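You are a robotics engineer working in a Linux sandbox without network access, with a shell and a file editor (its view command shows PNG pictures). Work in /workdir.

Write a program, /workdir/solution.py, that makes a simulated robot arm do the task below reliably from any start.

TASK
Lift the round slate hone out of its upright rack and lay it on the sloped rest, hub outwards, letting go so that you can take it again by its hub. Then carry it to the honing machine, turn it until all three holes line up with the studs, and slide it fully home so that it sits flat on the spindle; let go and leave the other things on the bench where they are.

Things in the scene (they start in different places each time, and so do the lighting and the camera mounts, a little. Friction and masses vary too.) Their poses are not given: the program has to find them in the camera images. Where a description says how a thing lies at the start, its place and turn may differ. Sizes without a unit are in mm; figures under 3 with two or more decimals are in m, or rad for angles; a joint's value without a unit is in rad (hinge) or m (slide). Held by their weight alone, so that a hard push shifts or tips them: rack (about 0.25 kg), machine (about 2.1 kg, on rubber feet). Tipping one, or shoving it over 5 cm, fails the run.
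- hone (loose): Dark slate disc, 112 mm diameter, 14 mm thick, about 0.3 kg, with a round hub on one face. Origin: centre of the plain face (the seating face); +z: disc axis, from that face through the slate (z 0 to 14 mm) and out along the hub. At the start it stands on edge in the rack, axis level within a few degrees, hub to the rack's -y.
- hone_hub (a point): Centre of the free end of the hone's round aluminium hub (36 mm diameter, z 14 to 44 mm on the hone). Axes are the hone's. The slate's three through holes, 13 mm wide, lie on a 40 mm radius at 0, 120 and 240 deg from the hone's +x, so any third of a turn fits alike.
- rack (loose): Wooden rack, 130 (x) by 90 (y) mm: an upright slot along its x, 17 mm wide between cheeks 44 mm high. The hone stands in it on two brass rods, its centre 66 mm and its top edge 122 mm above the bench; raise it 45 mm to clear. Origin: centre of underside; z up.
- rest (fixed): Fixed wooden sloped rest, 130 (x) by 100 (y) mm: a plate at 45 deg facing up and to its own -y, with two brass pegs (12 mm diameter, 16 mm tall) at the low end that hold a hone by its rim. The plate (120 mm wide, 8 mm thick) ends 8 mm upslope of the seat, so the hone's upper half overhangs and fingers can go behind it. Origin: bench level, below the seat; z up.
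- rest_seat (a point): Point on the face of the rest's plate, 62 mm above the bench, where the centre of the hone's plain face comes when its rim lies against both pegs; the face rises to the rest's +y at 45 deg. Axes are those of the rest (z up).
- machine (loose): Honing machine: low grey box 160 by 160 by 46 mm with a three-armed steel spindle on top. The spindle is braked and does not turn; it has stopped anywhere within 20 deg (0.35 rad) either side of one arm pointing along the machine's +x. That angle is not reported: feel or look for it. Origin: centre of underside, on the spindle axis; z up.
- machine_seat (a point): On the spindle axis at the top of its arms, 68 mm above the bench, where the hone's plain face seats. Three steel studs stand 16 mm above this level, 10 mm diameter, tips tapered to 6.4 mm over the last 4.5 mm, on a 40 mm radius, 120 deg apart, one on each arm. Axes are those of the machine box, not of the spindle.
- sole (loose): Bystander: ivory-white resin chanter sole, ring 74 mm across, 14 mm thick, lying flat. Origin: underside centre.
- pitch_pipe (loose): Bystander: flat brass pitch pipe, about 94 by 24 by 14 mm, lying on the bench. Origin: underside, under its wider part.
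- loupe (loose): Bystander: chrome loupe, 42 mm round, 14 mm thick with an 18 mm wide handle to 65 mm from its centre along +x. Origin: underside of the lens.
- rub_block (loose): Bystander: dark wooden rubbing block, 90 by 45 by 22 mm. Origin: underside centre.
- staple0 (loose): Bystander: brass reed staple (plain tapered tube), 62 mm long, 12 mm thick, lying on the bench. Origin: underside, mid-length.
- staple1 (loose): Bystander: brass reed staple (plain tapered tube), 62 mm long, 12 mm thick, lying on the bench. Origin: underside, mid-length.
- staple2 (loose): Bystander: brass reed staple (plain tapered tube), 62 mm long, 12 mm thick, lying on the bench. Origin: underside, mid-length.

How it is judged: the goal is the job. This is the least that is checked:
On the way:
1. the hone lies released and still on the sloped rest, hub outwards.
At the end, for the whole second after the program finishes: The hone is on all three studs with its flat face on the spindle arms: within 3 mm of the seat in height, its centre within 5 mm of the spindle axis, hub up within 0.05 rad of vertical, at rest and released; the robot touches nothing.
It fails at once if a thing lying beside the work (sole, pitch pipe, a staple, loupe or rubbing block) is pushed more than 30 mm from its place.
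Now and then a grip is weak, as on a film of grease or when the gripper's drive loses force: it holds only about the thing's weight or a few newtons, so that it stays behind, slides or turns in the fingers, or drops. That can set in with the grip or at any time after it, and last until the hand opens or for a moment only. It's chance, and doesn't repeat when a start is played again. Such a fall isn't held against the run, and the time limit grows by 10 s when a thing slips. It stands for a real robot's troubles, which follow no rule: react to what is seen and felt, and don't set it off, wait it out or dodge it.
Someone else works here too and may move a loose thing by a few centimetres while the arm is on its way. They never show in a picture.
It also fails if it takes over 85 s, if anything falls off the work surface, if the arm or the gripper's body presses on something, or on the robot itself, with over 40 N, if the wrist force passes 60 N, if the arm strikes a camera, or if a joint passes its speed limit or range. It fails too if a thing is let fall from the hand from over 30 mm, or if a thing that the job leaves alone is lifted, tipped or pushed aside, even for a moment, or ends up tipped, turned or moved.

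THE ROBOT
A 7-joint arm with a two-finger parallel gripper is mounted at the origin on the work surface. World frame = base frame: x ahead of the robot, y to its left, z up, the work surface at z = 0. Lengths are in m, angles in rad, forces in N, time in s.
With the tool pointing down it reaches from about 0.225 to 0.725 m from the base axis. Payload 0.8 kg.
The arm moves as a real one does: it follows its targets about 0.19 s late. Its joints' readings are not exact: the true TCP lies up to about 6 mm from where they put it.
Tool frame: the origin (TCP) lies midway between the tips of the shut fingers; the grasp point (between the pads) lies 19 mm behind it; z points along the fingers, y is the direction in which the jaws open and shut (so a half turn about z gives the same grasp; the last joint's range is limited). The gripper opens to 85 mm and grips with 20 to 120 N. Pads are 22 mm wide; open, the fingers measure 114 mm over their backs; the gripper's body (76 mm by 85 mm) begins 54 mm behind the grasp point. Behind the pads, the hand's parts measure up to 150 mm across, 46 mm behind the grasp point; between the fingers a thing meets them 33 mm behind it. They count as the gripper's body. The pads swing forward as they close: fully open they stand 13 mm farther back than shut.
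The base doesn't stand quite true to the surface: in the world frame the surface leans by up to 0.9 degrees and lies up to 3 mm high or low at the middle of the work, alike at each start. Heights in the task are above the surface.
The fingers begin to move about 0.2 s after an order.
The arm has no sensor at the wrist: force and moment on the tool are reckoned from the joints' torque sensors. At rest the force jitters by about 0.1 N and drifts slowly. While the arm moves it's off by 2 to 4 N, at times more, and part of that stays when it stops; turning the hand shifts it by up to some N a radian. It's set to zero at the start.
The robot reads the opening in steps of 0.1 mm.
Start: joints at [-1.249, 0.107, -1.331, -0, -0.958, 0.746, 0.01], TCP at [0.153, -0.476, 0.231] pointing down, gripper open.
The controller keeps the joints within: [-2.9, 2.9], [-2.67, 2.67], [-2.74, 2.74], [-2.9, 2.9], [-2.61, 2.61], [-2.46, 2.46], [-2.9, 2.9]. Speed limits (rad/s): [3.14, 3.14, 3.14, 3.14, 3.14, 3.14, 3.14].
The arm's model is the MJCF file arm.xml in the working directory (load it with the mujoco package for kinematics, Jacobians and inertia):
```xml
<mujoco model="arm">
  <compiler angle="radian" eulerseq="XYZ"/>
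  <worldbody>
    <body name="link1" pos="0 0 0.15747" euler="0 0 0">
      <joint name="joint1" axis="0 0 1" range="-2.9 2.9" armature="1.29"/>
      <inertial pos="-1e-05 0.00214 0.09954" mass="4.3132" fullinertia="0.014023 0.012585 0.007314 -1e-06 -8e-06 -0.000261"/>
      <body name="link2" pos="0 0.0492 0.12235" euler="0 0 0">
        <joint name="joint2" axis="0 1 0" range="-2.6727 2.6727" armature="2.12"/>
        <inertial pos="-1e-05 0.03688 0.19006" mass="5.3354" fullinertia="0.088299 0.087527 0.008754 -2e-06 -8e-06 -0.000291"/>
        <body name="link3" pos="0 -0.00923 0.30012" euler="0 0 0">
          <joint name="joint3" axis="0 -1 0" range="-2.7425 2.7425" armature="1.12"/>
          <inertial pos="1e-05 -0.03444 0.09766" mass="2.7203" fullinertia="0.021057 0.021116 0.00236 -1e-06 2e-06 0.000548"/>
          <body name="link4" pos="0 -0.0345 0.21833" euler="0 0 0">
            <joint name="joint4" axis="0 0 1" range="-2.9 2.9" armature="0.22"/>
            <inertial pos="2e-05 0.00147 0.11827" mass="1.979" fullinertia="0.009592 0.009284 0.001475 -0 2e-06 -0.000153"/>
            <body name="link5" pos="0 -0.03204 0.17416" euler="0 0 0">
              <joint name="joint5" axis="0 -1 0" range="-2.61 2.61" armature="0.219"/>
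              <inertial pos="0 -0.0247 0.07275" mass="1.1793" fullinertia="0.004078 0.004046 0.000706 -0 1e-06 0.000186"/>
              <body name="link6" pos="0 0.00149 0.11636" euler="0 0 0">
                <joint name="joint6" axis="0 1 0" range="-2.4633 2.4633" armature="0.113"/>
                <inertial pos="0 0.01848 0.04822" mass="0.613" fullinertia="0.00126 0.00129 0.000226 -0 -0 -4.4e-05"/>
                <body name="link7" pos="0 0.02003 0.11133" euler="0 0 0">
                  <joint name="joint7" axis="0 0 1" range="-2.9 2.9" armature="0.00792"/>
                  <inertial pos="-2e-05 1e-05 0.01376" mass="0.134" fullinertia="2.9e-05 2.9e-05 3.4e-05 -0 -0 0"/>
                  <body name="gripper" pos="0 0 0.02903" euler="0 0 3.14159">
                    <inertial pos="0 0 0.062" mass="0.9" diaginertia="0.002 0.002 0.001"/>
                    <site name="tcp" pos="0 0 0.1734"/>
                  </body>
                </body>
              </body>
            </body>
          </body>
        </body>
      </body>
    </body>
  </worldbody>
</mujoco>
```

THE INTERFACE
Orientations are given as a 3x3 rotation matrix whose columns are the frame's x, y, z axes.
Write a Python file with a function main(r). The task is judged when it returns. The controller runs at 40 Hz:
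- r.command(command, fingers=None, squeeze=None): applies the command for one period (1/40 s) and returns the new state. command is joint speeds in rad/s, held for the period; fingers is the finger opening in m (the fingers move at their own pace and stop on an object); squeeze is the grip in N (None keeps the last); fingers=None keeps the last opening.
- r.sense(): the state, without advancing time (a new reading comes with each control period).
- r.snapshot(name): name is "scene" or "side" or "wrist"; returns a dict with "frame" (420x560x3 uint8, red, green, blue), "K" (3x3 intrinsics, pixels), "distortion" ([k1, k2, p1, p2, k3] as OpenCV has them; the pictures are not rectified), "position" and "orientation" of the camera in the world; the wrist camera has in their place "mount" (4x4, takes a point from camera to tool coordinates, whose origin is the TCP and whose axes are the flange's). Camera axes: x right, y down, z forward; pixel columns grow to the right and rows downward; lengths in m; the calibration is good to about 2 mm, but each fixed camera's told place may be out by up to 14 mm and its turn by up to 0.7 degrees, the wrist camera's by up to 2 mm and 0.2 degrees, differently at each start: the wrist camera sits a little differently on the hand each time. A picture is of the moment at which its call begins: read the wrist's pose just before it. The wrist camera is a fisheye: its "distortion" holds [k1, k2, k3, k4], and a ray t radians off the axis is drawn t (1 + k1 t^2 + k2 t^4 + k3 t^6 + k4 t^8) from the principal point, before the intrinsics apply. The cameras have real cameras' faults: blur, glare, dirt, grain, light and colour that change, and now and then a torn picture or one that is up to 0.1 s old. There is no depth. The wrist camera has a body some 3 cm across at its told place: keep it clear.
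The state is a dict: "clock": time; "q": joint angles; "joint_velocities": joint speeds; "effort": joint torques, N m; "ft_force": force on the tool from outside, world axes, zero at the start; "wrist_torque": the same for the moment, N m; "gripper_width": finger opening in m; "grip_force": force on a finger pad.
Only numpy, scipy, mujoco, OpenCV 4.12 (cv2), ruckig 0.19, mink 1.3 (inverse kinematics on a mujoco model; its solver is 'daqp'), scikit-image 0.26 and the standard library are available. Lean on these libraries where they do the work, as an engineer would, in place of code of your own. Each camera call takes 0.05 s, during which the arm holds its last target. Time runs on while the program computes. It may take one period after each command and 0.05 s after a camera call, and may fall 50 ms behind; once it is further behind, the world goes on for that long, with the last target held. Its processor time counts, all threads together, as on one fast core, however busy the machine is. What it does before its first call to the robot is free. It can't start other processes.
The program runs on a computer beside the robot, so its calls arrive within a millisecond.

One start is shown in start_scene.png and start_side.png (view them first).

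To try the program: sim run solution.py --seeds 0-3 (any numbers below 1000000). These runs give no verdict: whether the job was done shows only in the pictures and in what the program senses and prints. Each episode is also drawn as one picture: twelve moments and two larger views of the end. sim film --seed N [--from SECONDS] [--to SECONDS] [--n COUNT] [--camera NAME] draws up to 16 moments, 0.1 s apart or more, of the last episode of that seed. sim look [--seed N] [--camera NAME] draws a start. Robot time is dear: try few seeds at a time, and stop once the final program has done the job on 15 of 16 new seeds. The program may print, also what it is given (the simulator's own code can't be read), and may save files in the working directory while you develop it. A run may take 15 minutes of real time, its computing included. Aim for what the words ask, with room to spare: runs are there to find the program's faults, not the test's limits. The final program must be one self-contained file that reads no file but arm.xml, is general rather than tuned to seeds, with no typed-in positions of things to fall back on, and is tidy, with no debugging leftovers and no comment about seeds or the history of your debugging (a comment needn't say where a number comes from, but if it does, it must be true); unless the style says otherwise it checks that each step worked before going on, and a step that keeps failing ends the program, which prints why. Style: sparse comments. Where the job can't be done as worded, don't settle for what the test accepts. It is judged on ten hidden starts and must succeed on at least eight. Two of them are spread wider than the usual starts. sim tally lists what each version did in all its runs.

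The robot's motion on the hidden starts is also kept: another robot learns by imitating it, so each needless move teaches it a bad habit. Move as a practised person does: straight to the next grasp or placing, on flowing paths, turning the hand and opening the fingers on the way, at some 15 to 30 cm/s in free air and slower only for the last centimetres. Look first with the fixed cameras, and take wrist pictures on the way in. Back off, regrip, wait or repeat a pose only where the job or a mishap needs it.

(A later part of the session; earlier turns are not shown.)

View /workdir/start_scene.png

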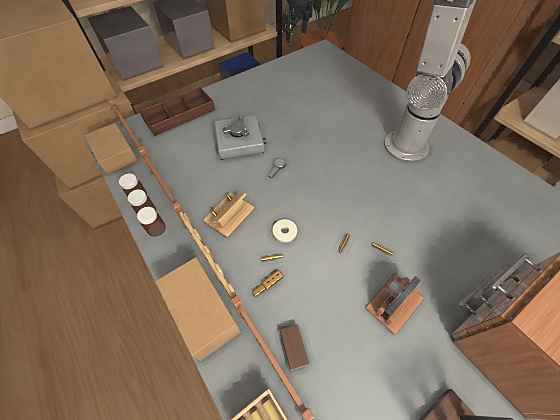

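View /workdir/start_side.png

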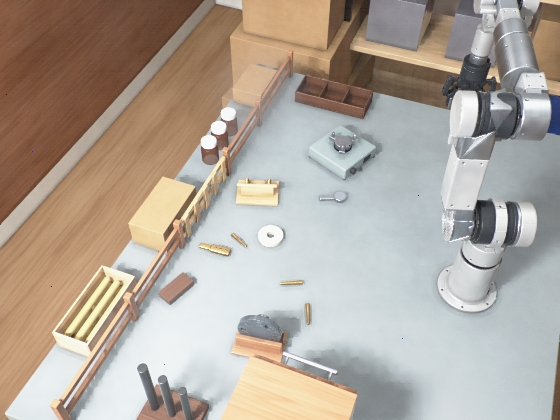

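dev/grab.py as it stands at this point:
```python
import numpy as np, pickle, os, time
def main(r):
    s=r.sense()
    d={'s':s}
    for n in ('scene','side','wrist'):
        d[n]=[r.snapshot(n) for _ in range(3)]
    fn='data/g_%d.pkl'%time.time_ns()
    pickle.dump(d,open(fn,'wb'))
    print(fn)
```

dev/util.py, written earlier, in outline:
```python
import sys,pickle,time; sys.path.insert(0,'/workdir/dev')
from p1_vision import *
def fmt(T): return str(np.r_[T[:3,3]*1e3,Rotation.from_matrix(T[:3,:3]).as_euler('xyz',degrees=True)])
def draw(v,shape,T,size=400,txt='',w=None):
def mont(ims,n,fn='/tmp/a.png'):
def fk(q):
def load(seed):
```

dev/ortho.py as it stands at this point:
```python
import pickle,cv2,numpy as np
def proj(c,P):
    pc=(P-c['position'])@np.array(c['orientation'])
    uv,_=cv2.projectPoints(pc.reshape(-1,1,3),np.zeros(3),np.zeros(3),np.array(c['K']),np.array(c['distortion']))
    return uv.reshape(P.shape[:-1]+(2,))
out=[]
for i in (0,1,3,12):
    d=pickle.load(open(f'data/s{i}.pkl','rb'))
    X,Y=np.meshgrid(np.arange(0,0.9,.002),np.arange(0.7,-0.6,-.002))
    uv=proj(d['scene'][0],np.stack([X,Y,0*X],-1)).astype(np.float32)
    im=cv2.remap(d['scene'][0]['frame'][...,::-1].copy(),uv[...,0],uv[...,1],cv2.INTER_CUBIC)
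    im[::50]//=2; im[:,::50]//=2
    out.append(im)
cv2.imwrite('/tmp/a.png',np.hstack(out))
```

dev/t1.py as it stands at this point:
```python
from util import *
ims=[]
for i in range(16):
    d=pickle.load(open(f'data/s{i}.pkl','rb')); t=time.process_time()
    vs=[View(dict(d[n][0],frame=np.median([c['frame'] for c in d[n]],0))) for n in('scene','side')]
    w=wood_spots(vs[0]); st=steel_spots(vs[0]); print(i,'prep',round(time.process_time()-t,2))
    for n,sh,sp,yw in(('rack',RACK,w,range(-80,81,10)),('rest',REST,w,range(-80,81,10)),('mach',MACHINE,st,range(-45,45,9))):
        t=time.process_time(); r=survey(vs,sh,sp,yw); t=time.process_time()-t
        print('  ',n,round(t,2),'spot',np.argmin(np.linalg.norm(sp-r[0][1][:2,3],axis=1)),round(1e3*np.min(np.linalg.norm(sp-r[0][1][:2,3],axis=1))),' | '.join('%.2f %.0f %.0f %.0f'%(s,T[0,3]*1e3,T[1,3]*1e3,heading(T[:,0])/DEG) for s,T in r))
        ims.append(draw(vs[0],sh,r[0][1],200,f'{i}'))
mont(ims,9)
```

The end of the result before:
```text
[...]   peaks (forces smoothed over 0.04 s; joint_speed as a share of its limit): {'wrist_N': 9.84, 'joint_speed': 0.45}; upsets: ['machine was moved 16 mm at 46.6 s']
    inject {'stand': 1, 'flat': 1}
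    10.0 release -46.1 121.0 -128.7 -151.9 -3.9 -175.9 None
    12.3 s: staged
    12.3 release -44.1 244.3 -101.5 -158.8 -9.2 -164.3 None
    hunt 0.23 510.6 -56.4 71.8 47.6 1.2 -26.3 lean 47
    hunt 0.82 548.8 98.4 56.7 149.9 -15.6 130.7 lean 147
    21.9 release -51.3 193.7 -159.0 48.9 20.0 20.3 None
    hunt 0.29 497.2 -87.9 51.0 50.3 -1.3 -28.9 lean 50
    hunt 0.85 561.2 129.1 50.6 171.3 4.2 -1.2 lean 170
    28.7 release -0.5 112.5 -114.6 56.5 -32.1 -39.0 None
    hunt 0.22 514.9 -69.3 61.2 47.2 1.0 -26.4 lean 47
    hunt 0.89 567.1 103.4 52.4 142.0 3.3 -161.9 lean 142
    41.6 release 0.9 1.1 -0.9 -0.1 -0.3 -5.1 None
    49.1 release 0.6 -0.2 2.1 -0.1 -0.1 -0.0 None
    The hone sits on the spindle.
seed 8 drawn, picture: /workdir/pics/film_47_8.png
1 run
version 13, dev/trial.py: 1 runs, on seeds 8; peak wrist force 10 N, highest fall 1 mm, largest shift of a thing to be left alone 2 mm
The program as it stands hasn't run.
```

```bash
cd /workdir; python3 - <<'E'
import ast,re
s=open('solution.py').read(); t=ast.parse(s)
names=[n.name for n in ast.walk(t) if isinstance(n,(ast.FunctionDef,ast.ClassDef))]+[x.id for n in t.body if isinstance(n,ast.Assign) for x in ast.walk(n.targets[0]) if isinstance(x,ast.Name)]
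print('unused',[n for n in names if len(re.findall(r'\b'+n+r'\b',s))<2],len(s.splitlines()),max(map(len,s.splitlines())))
E
grep -n "#" solution.py | grep -v -- "----"; sim run solution.py --seeds 1000-1007 | grep -v printed | tee /tmp/f1
cat > dev/fin.py <<'E'
import re,sys,cv2,numpy as np
ims=[]
for s,f in re.findall(r'seed (\d+) drawn, picture: (\S+)',open(sys.argv[1]).read()):
    im=cv2.imread(f); a=cv2.resize(im[845:965,245:365],(300,300),interpolation=cv2.INTER_CUBIC); b=cv2.resize(im[760:1090,750:1080],(300,300)); c=cv2.resize(im[290:420,690:820],(300,300),interpolation=cv2.INTER_CUBIC)
    cv2.putText(c,s,(5,20),0,.7,(0,255,255),2); ims.append(np.hstack([c,a,b]))
cv2.imwrite('/tmp/a.png',np.vstack([np.hstack(ims[i:i+2]) for i in range(0,len(ims),2)]))
E
python3 dev/fin.py /tmp/f1
```

View /tmp/a.png

```text
unused ['main', '__iter__'] 1203 119
100:BENCH = pose((0, 0, 0), (0.2 * DEG, -0.7 * DEG, 0))  # the surface, as the wrist camera finds it
264:        # Edge direction as a double-angle vector whose length saturates with contrast.
529:LEVER = 0.17  # metres of path that a radian of turning counts for
537:        self.model.jnt_range[[2, 4], 1] = -0.04  # the elbows never bend backwards
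717:        # The target stands still for two periods during a picture: make up one before, one after.
783:    # Looking
834:    # Gripping
948:    # Placing
977:        # Where the rest is far off, the hand stands round the rim on the side of the base.
1020:            # The slow stretch is the last from which the camera sees past the hone.
1085:    # Recovering
seed 1000: ran (18.12 s, 0.32 s of it while the program computed)
  peaks (forces smoothed over 0.04 s; joint_speed as a share of its limit): {'wrist_N': 13.19, 'joint_speed': 0.32}; upsets: ['machine was moved 30 mm at 12.6 s']
    The hone sits on the spindle.
seed 1001: ran (18.47 s, 0.32 s of it while the program computed)
  peaks (forces smoothed over 0.04 s; joint_speed as a share of its limit): {'wrist_N': 9.84, 'joint_speed': 0.45}; upsets: ['machine was moved 31 mm at 9.9 s']
    The hone sits on the spindle.
seed 1002: ran (18.02 s, 0.33 s of it while the program computed)
  peaks (forces smoothed over 0.04 s; joint_speed as a share of its limit): {'wrist_N': 11.44, 'joint_speed': 0.44}
    The hone sits on the spindle.
seed 1003: ran (19.28 s, 0.31 s of it while the program computed)
  peaks (forces smoothed over 0.04 s; joint_speed as a share of its limit): {'wrist_N': 10.76, 'joint_speed': 0.44}; upsets: ['machine was moved 34 mm at 10.4 s']
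    The hone sits on the spindle.
seed 1004: ran (18.42 s, 0.34 s of it while the program computed)
  peaks (forces smoothed over 0.04 s; joint_speed as a share of its limit): {'wrist_N': 11.8, 'joint_speed': 0.45}; upsets: ['machine was moved 32 mm at 10.3 s']
    The hone sits on the spindle.
seed 1005: ran (18.2 s, 0.38 s of it while the program computed)
  peaks (forces smoothed over 0.04 s; joint_speed as a share of its limit): {'wrist_N': 11.44, 'joint_speed': 0.35}
    The hone sits on the spindle.
seed 1006: ran (18.93 s, 0.33 s of it while the program computed)
  peaks (forces smoothed over 0.04 s; joint_speed as a share of its limit): {'wrist_N': 10.76, 'joint_speed': 0.38}; upsets: ['machine was moved 27 mm at 13.8 s']
    The hone sits on the spindle.
seed 1007: ran (64.1 s, 19.57 s of it while the program computed)
  peaks (forces smoothed over 0.04 s; joint_speed as a share of its limit): {'wrist_N': 7.11, 'joint_speed': 0.46}; upsets: ['machine was moved 19 mm at 17.5 s']
    5.1 s: the hone is not in the rack
    14.3 s: the hone is not to be found
    26.4 s: the hone is not to be found
    38.4 s: the hone is not to be found
    45.8 s: the hone is not to be found
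    62.8 s: the fingers closed to 0 mm instead of 14
    Stopped: too many mishaps.
seed 1000 drawn, picture: /workdir/pics/film_55_1000.png
seed 1001 drawn, picture: /workdir/pics/film_55_1001.png
seed 1002 drawn, picture: /workdir/pics/film_55_1002.png
seed 1003 drawn, picture: /workdir/pics/film_55_1003.png
seed 1004 drawn, picture: /workdir/pics/film_55_1004.png
seed 1005 drawn, picture: /workdir/pics/film_55_1005.png
seed 1006 drawn, picture: /workdir/pics/film_55_1006.png
seed 1007 drawn, picture: /workdir/pics/film_55_1007.png
8 run
```

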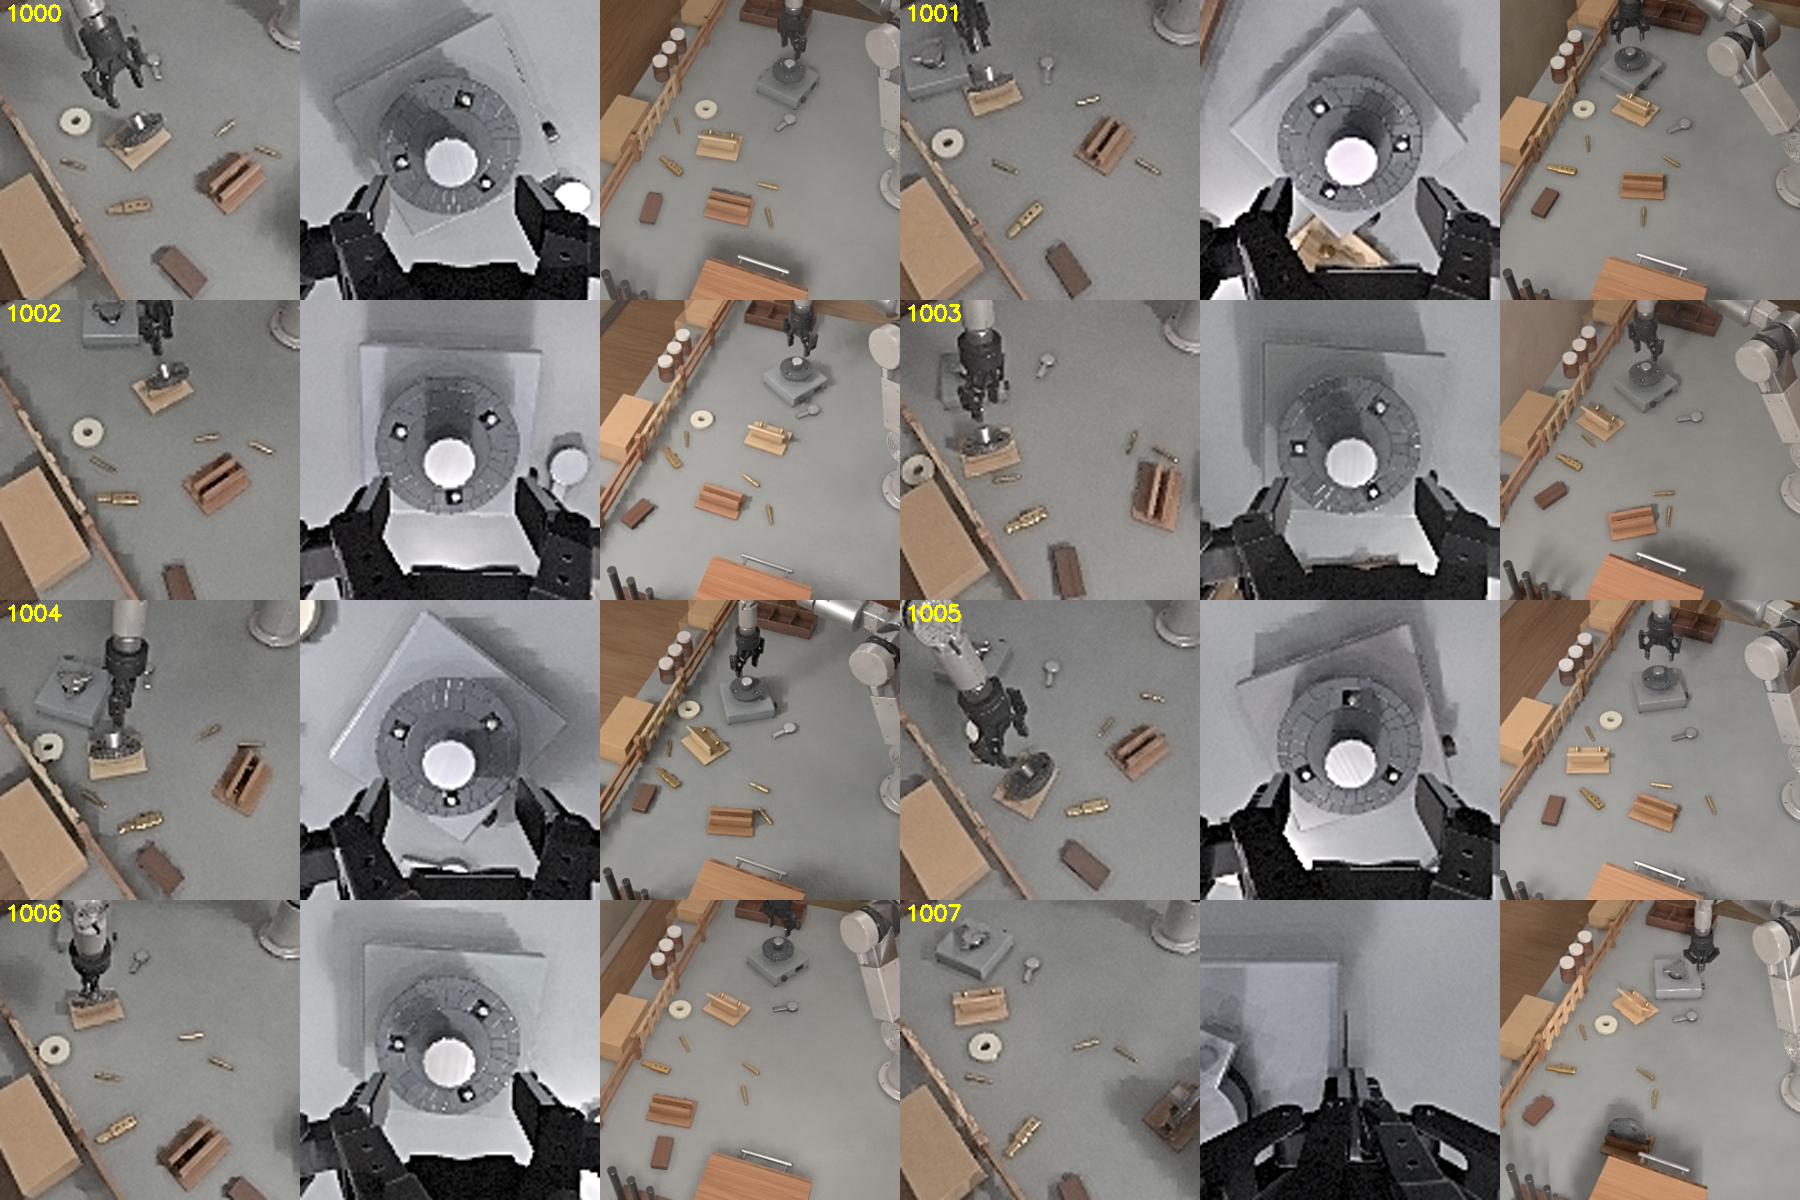

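```bash
cd /workdir; export OMP_NUM_THREADS=1 OPENBLAS_NUM_THREADS=1
(sim run dev/grab.py --seeds 1007; sim run dev/grab.py --seeds 16-55) > /tmp/o; python3 - <<'E'
import re,os
for s,f in re.findall(r'seed (\d+):.*?(data/g_\d+.pkl)',open('/tmp/o').read(),re.S): os.rename(f,f'data/s{s}.pkl')
E
cat > dev/t1.py <<'E'
from util import *
ims=[]; bad=[]
for i in [1007]+list(range(56)):
    d=pickle.load(open(f'data/s{i}.pkl','rb'))
    vs=[View(dict(d[n][0],frame=np.median([c['frame'] for c in d[n]],0))) for n in('scene','side')]
    w=wood_spots(vs[0]); st=steel_spots(vs[0]); line='%4d'%i; flag=False
    for n,sh,yw in(('rest',REST,range(-80,81,10)),('rack',RACK,range(-80,81,10)),('mach',MACHINE,range(-45,45,9))):
        sp=st if n=='mach' else w
        r=survey(vs,sh,sp,yw); s,T=r[0]; D=np.linalg.norm(sp-T[:2,3],axis=1)
        if n=='rest': w=w[D>.07]
        line+=' | %s %.2f (%4.0f %4.0f %3.0f) #%d %2.0f alt %.2f'%(n,s,*T[:2,3]*1e3,heading(T[:,0])/DEG,D.argmin(),D.min()*1e3,max([a for a,B in r if apart(B,T)>25],default=0)); flag|=s<.45
    print(line,'<<<' if flag else '')
    if flag: bad+=[d[n][0]['frame'][...,::-1] for n in('scene','side')]
if bad: mont(bad[:12],4)
E
python3 dev/t1.py
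```

View /tmp/a.png

View /workdir/pics/film_55_1007.png

```text
1007 | rest 0.65 ( 623 -134 -27) #0  5 alt 0.26 | rack 0.33 ( 765  344  70) #1 11 alt 0.31 | mach 0.57 ( 514 -329  22) #0 32 alt 0.26 <<<
   0 | rest 0.64 ( 549    4 -11) #0 22 alt 0.34 | rack 0.54 ( 499  175 -24) #0 21 alt 0.25 | mach 0.52 ( 561 -373 -22) #0 18 alt 0.30 
   1 | rest 0.69 ( 440   65  27) #0 21 alt 0.42 | rack 0.64 ( 470  384  11) #0 36 alt 0.35 | mach 0.63 ( 646 -264  -2) #2 42 alt 0.27 
   2 | rest 0.68 ( 525   72  -7) #0 11 alt 0.48 | rack 0.70 ( 605  244   2) #0 27 alt 0.29 | mach 0.60 ( 585 -182   9) #0 24 alt 0.00 
   3 | rest 0.71 ( 620   48  10) #0 14 alt 0.44 | rack 0.64 ( 539  178 -19) #0 28 alt 0.35 | mach 0.63 ( 485 -161  31) #2 23 alt 0.28 
   4 | rest 0.67 ( 536   20  20) #0 18 alt 0.45 | rack 0.65 ( 574  355 -19) #0 16 alt 0.29 | mach 0.62 ( 519 -297  -9) #0 15 alt 0.36 
   5 | rest 0.60 ( 500  -25  -8) #0 10 alt 0.27 | rack 0.55 ( 534  410  -2) #0 21 alt 0.23 | mach 0.51 ( 622 -204  24) #0 13 alt 0.27 
   6 | rest 0.67 ( 541   36  -8) #0 19 alt 0.45 | rack 0.62 ( 592  256  -8) #0 18 alt 0.30 | mach 0.59 ( 436 -340  19) #1 26 alt 0.24 
   7 | rest 0.68 ( 628   -5  13) #0 17 alt 0.45 | rack 0.66 ( 517  278 -28) #0 22 alt 0.34 | mach 0.61 ( 558 -244   4) #5 17 alt 0.00 
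   8 | rest 0.65 ( 510  -84 -28) #0 14 alt 0.45 | rack 0.64 ( 548  358   1) #0 31 alt 0.40 | mach 0.57 ( 570 -407  -6) #0 32 alt 0.00 
   9 | rest 0.64 ( 420   98  -2) #0 20 alt 0.42 | rack 0.65 ( 605  343   0) #0  9 alt 0.32 | mach 0.49 ( 573 -329  23) #0  8 alt 0.00 
  10 | rest 0.68 ( 422  142  23) #0 25 alt 0.47 | rack 0.65 ( 566  324  -3) #0 21 alt 0.35 | mach 0.58 ( 559 -291  30) #0 10 alt 0.24 
  11 | rest 0.68 ( 501  -93   3) #0 14 alt 0.21 | rack 0.55 ( 401  352   1) #0 18 alt 0.30 | mach 0.59 ( 543 -342  20) #0 26 alt 0.26 
  12 | rest 0.67 ( 575   33   8) #0 15 alt 0.40 | rack 0.61 ( 460  423  21) #0 34 alt 0.24 | mach 0.64 ( 533 -218  -3) #0 21 alt 0.31 
  13 | rest 0.72 ( 541   26  28) #0 18 alt 0.45 | rack 0.68 ( 570  345 -22) #0 18 alt 0.32 | mach 0.61 ( 536 -293  -6) #0 23 alt 0.28 
  14 | rest 0.62 ( 618   69 -24) #0 17 alt 0.32 | rack 0.54 ( 463  205  -8) #0 22 alt 0.26 | mach 0.43 ( 651 -181   0) #0 20 alt 0.23 <<<
  15 | rest 0.68 ( 492  108  30) #0 20 alt 0.46 | rack 0.66 ( 566  270  -3) #0 17 alt 0.23 | mach 0.57 ( 508 -265  27) #0 27 alt 0.00 
  16 | rest 0.69 ( 442  -26 -17) #0  6 alt 0.39 | rack 0.65 ( 619  345   5) #1 26 alt 0.22 | mach 0.57 ( 515 -295  34) #0 33 alt 0.28 
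  17 | rest 0.67 ( 574 -133 -21) #0  6 alt 0.44 | rack 0.64 ( 655  209  -7) #0 32 alt 0.28 | mach 0.61 ( 437 -303 -32) #0 28 alt 0.32 
  18 | rest 0.62 ( 637  106  35) #0 26 alt 0.42 | rack 0.66 ( 500  271 -28) #0 23 alt 0.29 | mach 0.53 ( 653 -193 -30) #1 25 alt 0.33 
  19 | rest 0.69 ( 425   84 -15) #0 16 alt 0.41 | rack 0.66 ( 533  322 -30) #0 19 alt 0.35 | mach 0.54 ( 458 -372   9) #0 18 alt 0.27 
  20 | rest 0.63 ( 573  -29 -17) #0 14 alt 0.48 | rack 0.67 ( 468  225   3) #0 22 alt 0.27 | mach 0.59 ( 451 -214  21) #4 24 alt 0.34 
  21 | rest 0.66 ( 657   44  14) #0 19 alt 0.39 | rack 0.58 ( 603  185 -20) #1 41 alt 0.30 | mach 0.60 ( 558 -196  14) #0 33 alt 0.30 
  22 | rest 0.63 ( 492   22 -26) #0 12 alt 0.45 | rack 0.67 ( 519  339  33) #1 30 alt 0.35 | mach 0.60 ( 530 -251  20) #3 24 alt 0.00 
  23 | rest 0.70 ( 477   41  -9) #0 12 alt 0.42 | rack 0.67 ( 667  247  -8) #0 17 alt 0.34 | mach 0.56 ( 461 -298  -8) #1 24 alt 0.38 
  24 | rest 0.69 ( 509   79  -9) #0  5 alt 0.47 | rack 0.64 ( 583  346  13) #0 21 alt 0.34 | mach 0.59 ( 552 -225   7) #2 26 alt 0.00 
  25 | rest 0.72 ( 478  -41  25) #0 18 alt 0.41 | rack 0.69 ( 557  324 -19) #2 22 alt 0.24 | mach 0.62 ( 469 -304   3) #0 16 alt 0.31 
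  26 | rest 0.59 ( 429  -57   7) #0 12 alt 0.46 | rack 0.67 ( 558  363  19) #0 16 alt 0.26 | mach 0.57 ( 560 -255 -16) #0 19 alt 0.29 
  27 | rest 0.66 ( 421   69  15) #0 34 alt 0.36 | rack 0.63 ( 545  363  14) #0 34 alt 0.37 | mach 0.61 ( 569 -190 -10) #1 35 alt 0.37 
  28 | rest 0.69 ( 610   97  31) #0 17 alt 0.47 | rack 0.66 ( 546  276 -33) #0 26 alt 0.33 | mach 0.57 ( 515 -369 -11) #0 29 alt 0.27 
  29 | rest 0.69 ( 596   -8  -7) #0 23 alt 0.26 | rack 0.31 ( 217  609  -1) #0 37 alt 0.29 | mach 0.53 ( 606 -336 -22) #0 28 alt 0.26 <<<
  30 | rest 0.69 ( 525  -63   0) #0  7 alt 0.40 | rack 0.69 ( 507  261 -13) #0 28 alt 0.30 | mach 0.64 ( 546 -291  19) #0 25 alt 0.00 
  31 | rest 0.59 ( 608  -21  19) #0 14 alt 0.47 | rack 0.68 ( 549  291   3) #0 21 alt 0.31 | mach 0.62 ( 635 -262 -26) #1 17 alt 0.00 
  32 | rest 0.67 ( 508  -14   9) #0 16 alt 0.43 | rack 0.66 ( 612  285 -16) #0 14 alt 0.29 | mach 0.60 ( 644 -296   4) #0  9 alt 0.00 
  33 | rest 0.68 ( 435   79 -10) #0 17 alt 0.40 | rack 0.62 ( 522  207 -19) #0 20 alt 0.27 | mach 0.59 ( 602 -235  18) #1 12 alt 0.00 
  34 | rest 0.68 ( 426   86   3) #0 20 alt 0.47 | rack 0.64 ( 533  229  -1) #0 28 alt 0.22 | mach 0.56 ( 515 -346  34) #2 14 alt 0.31 
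  35 | rest 0.67 ( 633   37   6) #0 24 alt 0.42 | rack 0.65 ( 440  340  20) #0 38 alt 0.28 | mach 0.65 ( 525 -184 -31) #1 21 alt 0.00 
  36 | rest 0.69 ( 478  -67 -33) #0  1 alt 0.46 | rack 0.69 ( 597  360  -9) #0 22 alt 0.33 | mach 0.56 ( 486 -328 -16) #0 27 alt 0.35 
  37 | rest 0.67 ( 487  -79  15) #0  7 alt 0.41 | rack 0.62 ( 476  343  -2) #0 25 alt 0.32 | mach 0.65 ( 619 -278 -22) #0 19 alt 0.28 
  38 | rest 0.69 ( 406   87  19) #0 25 alt 0.39 | rack 0.67 ( 465  319  19) #2 25 alt 0.27 | mach 0.56 ( 527 -377   2) #0 13 alt 0.22 
  39 | rest 0.65 ( 585  -17 -14) #0  5 alt 0.40 | rack 0.69 ( 607  283   7) #0 23 alt 0.32 | mach 0.54 ( 430 -344  -2) #0 30 alt 0.32 
  40 | rest 0.69 ( 575  -14 -14) #0  9 alt 0.49 | rack 0.68 ( 535  214 -39) #0 25 alt 0.31 | mach 0.63 ( 559 -198 -13) #0 28 alt 0.22 
  41 | rest 0.74 ( 494   90  33) #0  9 alt 0.46 | rack 0.66 ( 469  232  30) #0 34 alt 0.33 | mach 0.66 ( 455 -245  33) #0 23 alt 0.27 
  42 | rest 0.66 ( 530   75  25) #0 21 alt 0.36 | rack 0.64 ( 610  320  22) #0 13 alt 0.23 | mach 0.50 ( 577 -242 -18) #1 17 alt 0.23 
  43 | rest 0.73 ( 623  -29  -7) #0  6 alt 0.38 | rack 0.63 ( 431  319  22) #1 38 alt 0.31 | mach 0.65 ( 561 -220 -34) #0 25 alt 0.00 
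  44 | rest 0.65 ( 617    2   5) #0 13 alt 0.37 | rack 0.60 ( 477  293  18) #0 31 alt 0.22 | mach 0.50 ( 546 -297 -33) #0 25 alt 0.24 
  45 | rest 0.64 ( 591   63  14) #0 25 alt 0.37 | rack 0.55 ( 633  244  -3) #0 27 alt 0.24 | mach 0.43 ( 500 -296  -2) #0 18 alt 0.26 <<<
  46 | rest 0.74 ( 543  -30 -11) #0 13 alt 0.38 | rack 0.70 ( 491  284  17) #0 25 alt 0.36 | mach 0.54 ( 568 -330  19) #0 18 alt 0.31 
  47 | rest 0.69 ( 563  -63  -4) #0 16 alt 0.45 | rack 0.65 ( 612  312 -12) #0 14 alt 0.25 | mach 0.59 ( 568 -287  -5) #3 22 alt 0.00 
  48 | rest 0.65 ( 667   39  -3) #0 21 alt 0.39 | rack 0.59 ( 450  224   1) #0 22 alt 0.23 | mach 0.50 ( 500 -242 -10) #1 25 alt 0.29 
  49 | rest 0.69 ( 440  -62 -15) #0 12 alt 0.46 | rack 0.69 ( 631  191   9) #0 22 alt 0.25 | mach 0.55 ( 635 -224   5) #0 21 alt 0.24 
  50 | rest 0.69 ( 464   90   8) #0 13 alt 0.46 | rack 0.67 ( 538  341  19) #0 33 alt 0.31 | mach 0.62 ( 479 -214  34) #0 20 alt 0.33 
  51 | rest 0.61 ( 584  -70  -3) #3 27 alt 0.39 | rack 0.58 ( 466  268  18) #1 24 alt 0.19 | mach 0.57 ( 518 -302  34) #2 15 alt 0.00 
  52 | rest 0.71 ( 518   -8   4) #0  2 alt 0.43 | rack 0.64 ( 502  211 -12) #0 28 alt 0.29 | mach 0.57 ( 629 -285 -30) #0 23 alt 0.35 
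  53 | rest 0.66 ( 566  -36  -8) #0  8 alt 0.43 | rack 0.63 ( 619  305  21) #0 23 alt 0.23 | mach 0.54 ( 484 -291  19) #0 33 alt 0.35 
  54 | rest 0.59 ( 629   97  -9) #0 23 alt 0.54 | rack 0.70 ( 584  223   4) #0 27 alt 0.29 | mach 0.57 ( 449 -193  -8) #3 28 alt 0.00 
  55 | rest 0.68 ( 523   24 -10) #0 18 alt 0.37 | rack 0.65 ( 478  369   0) #0 24 alt 0.25 | mach 0.61 ( 503 -269  33) #0 12 alt 0.25
```

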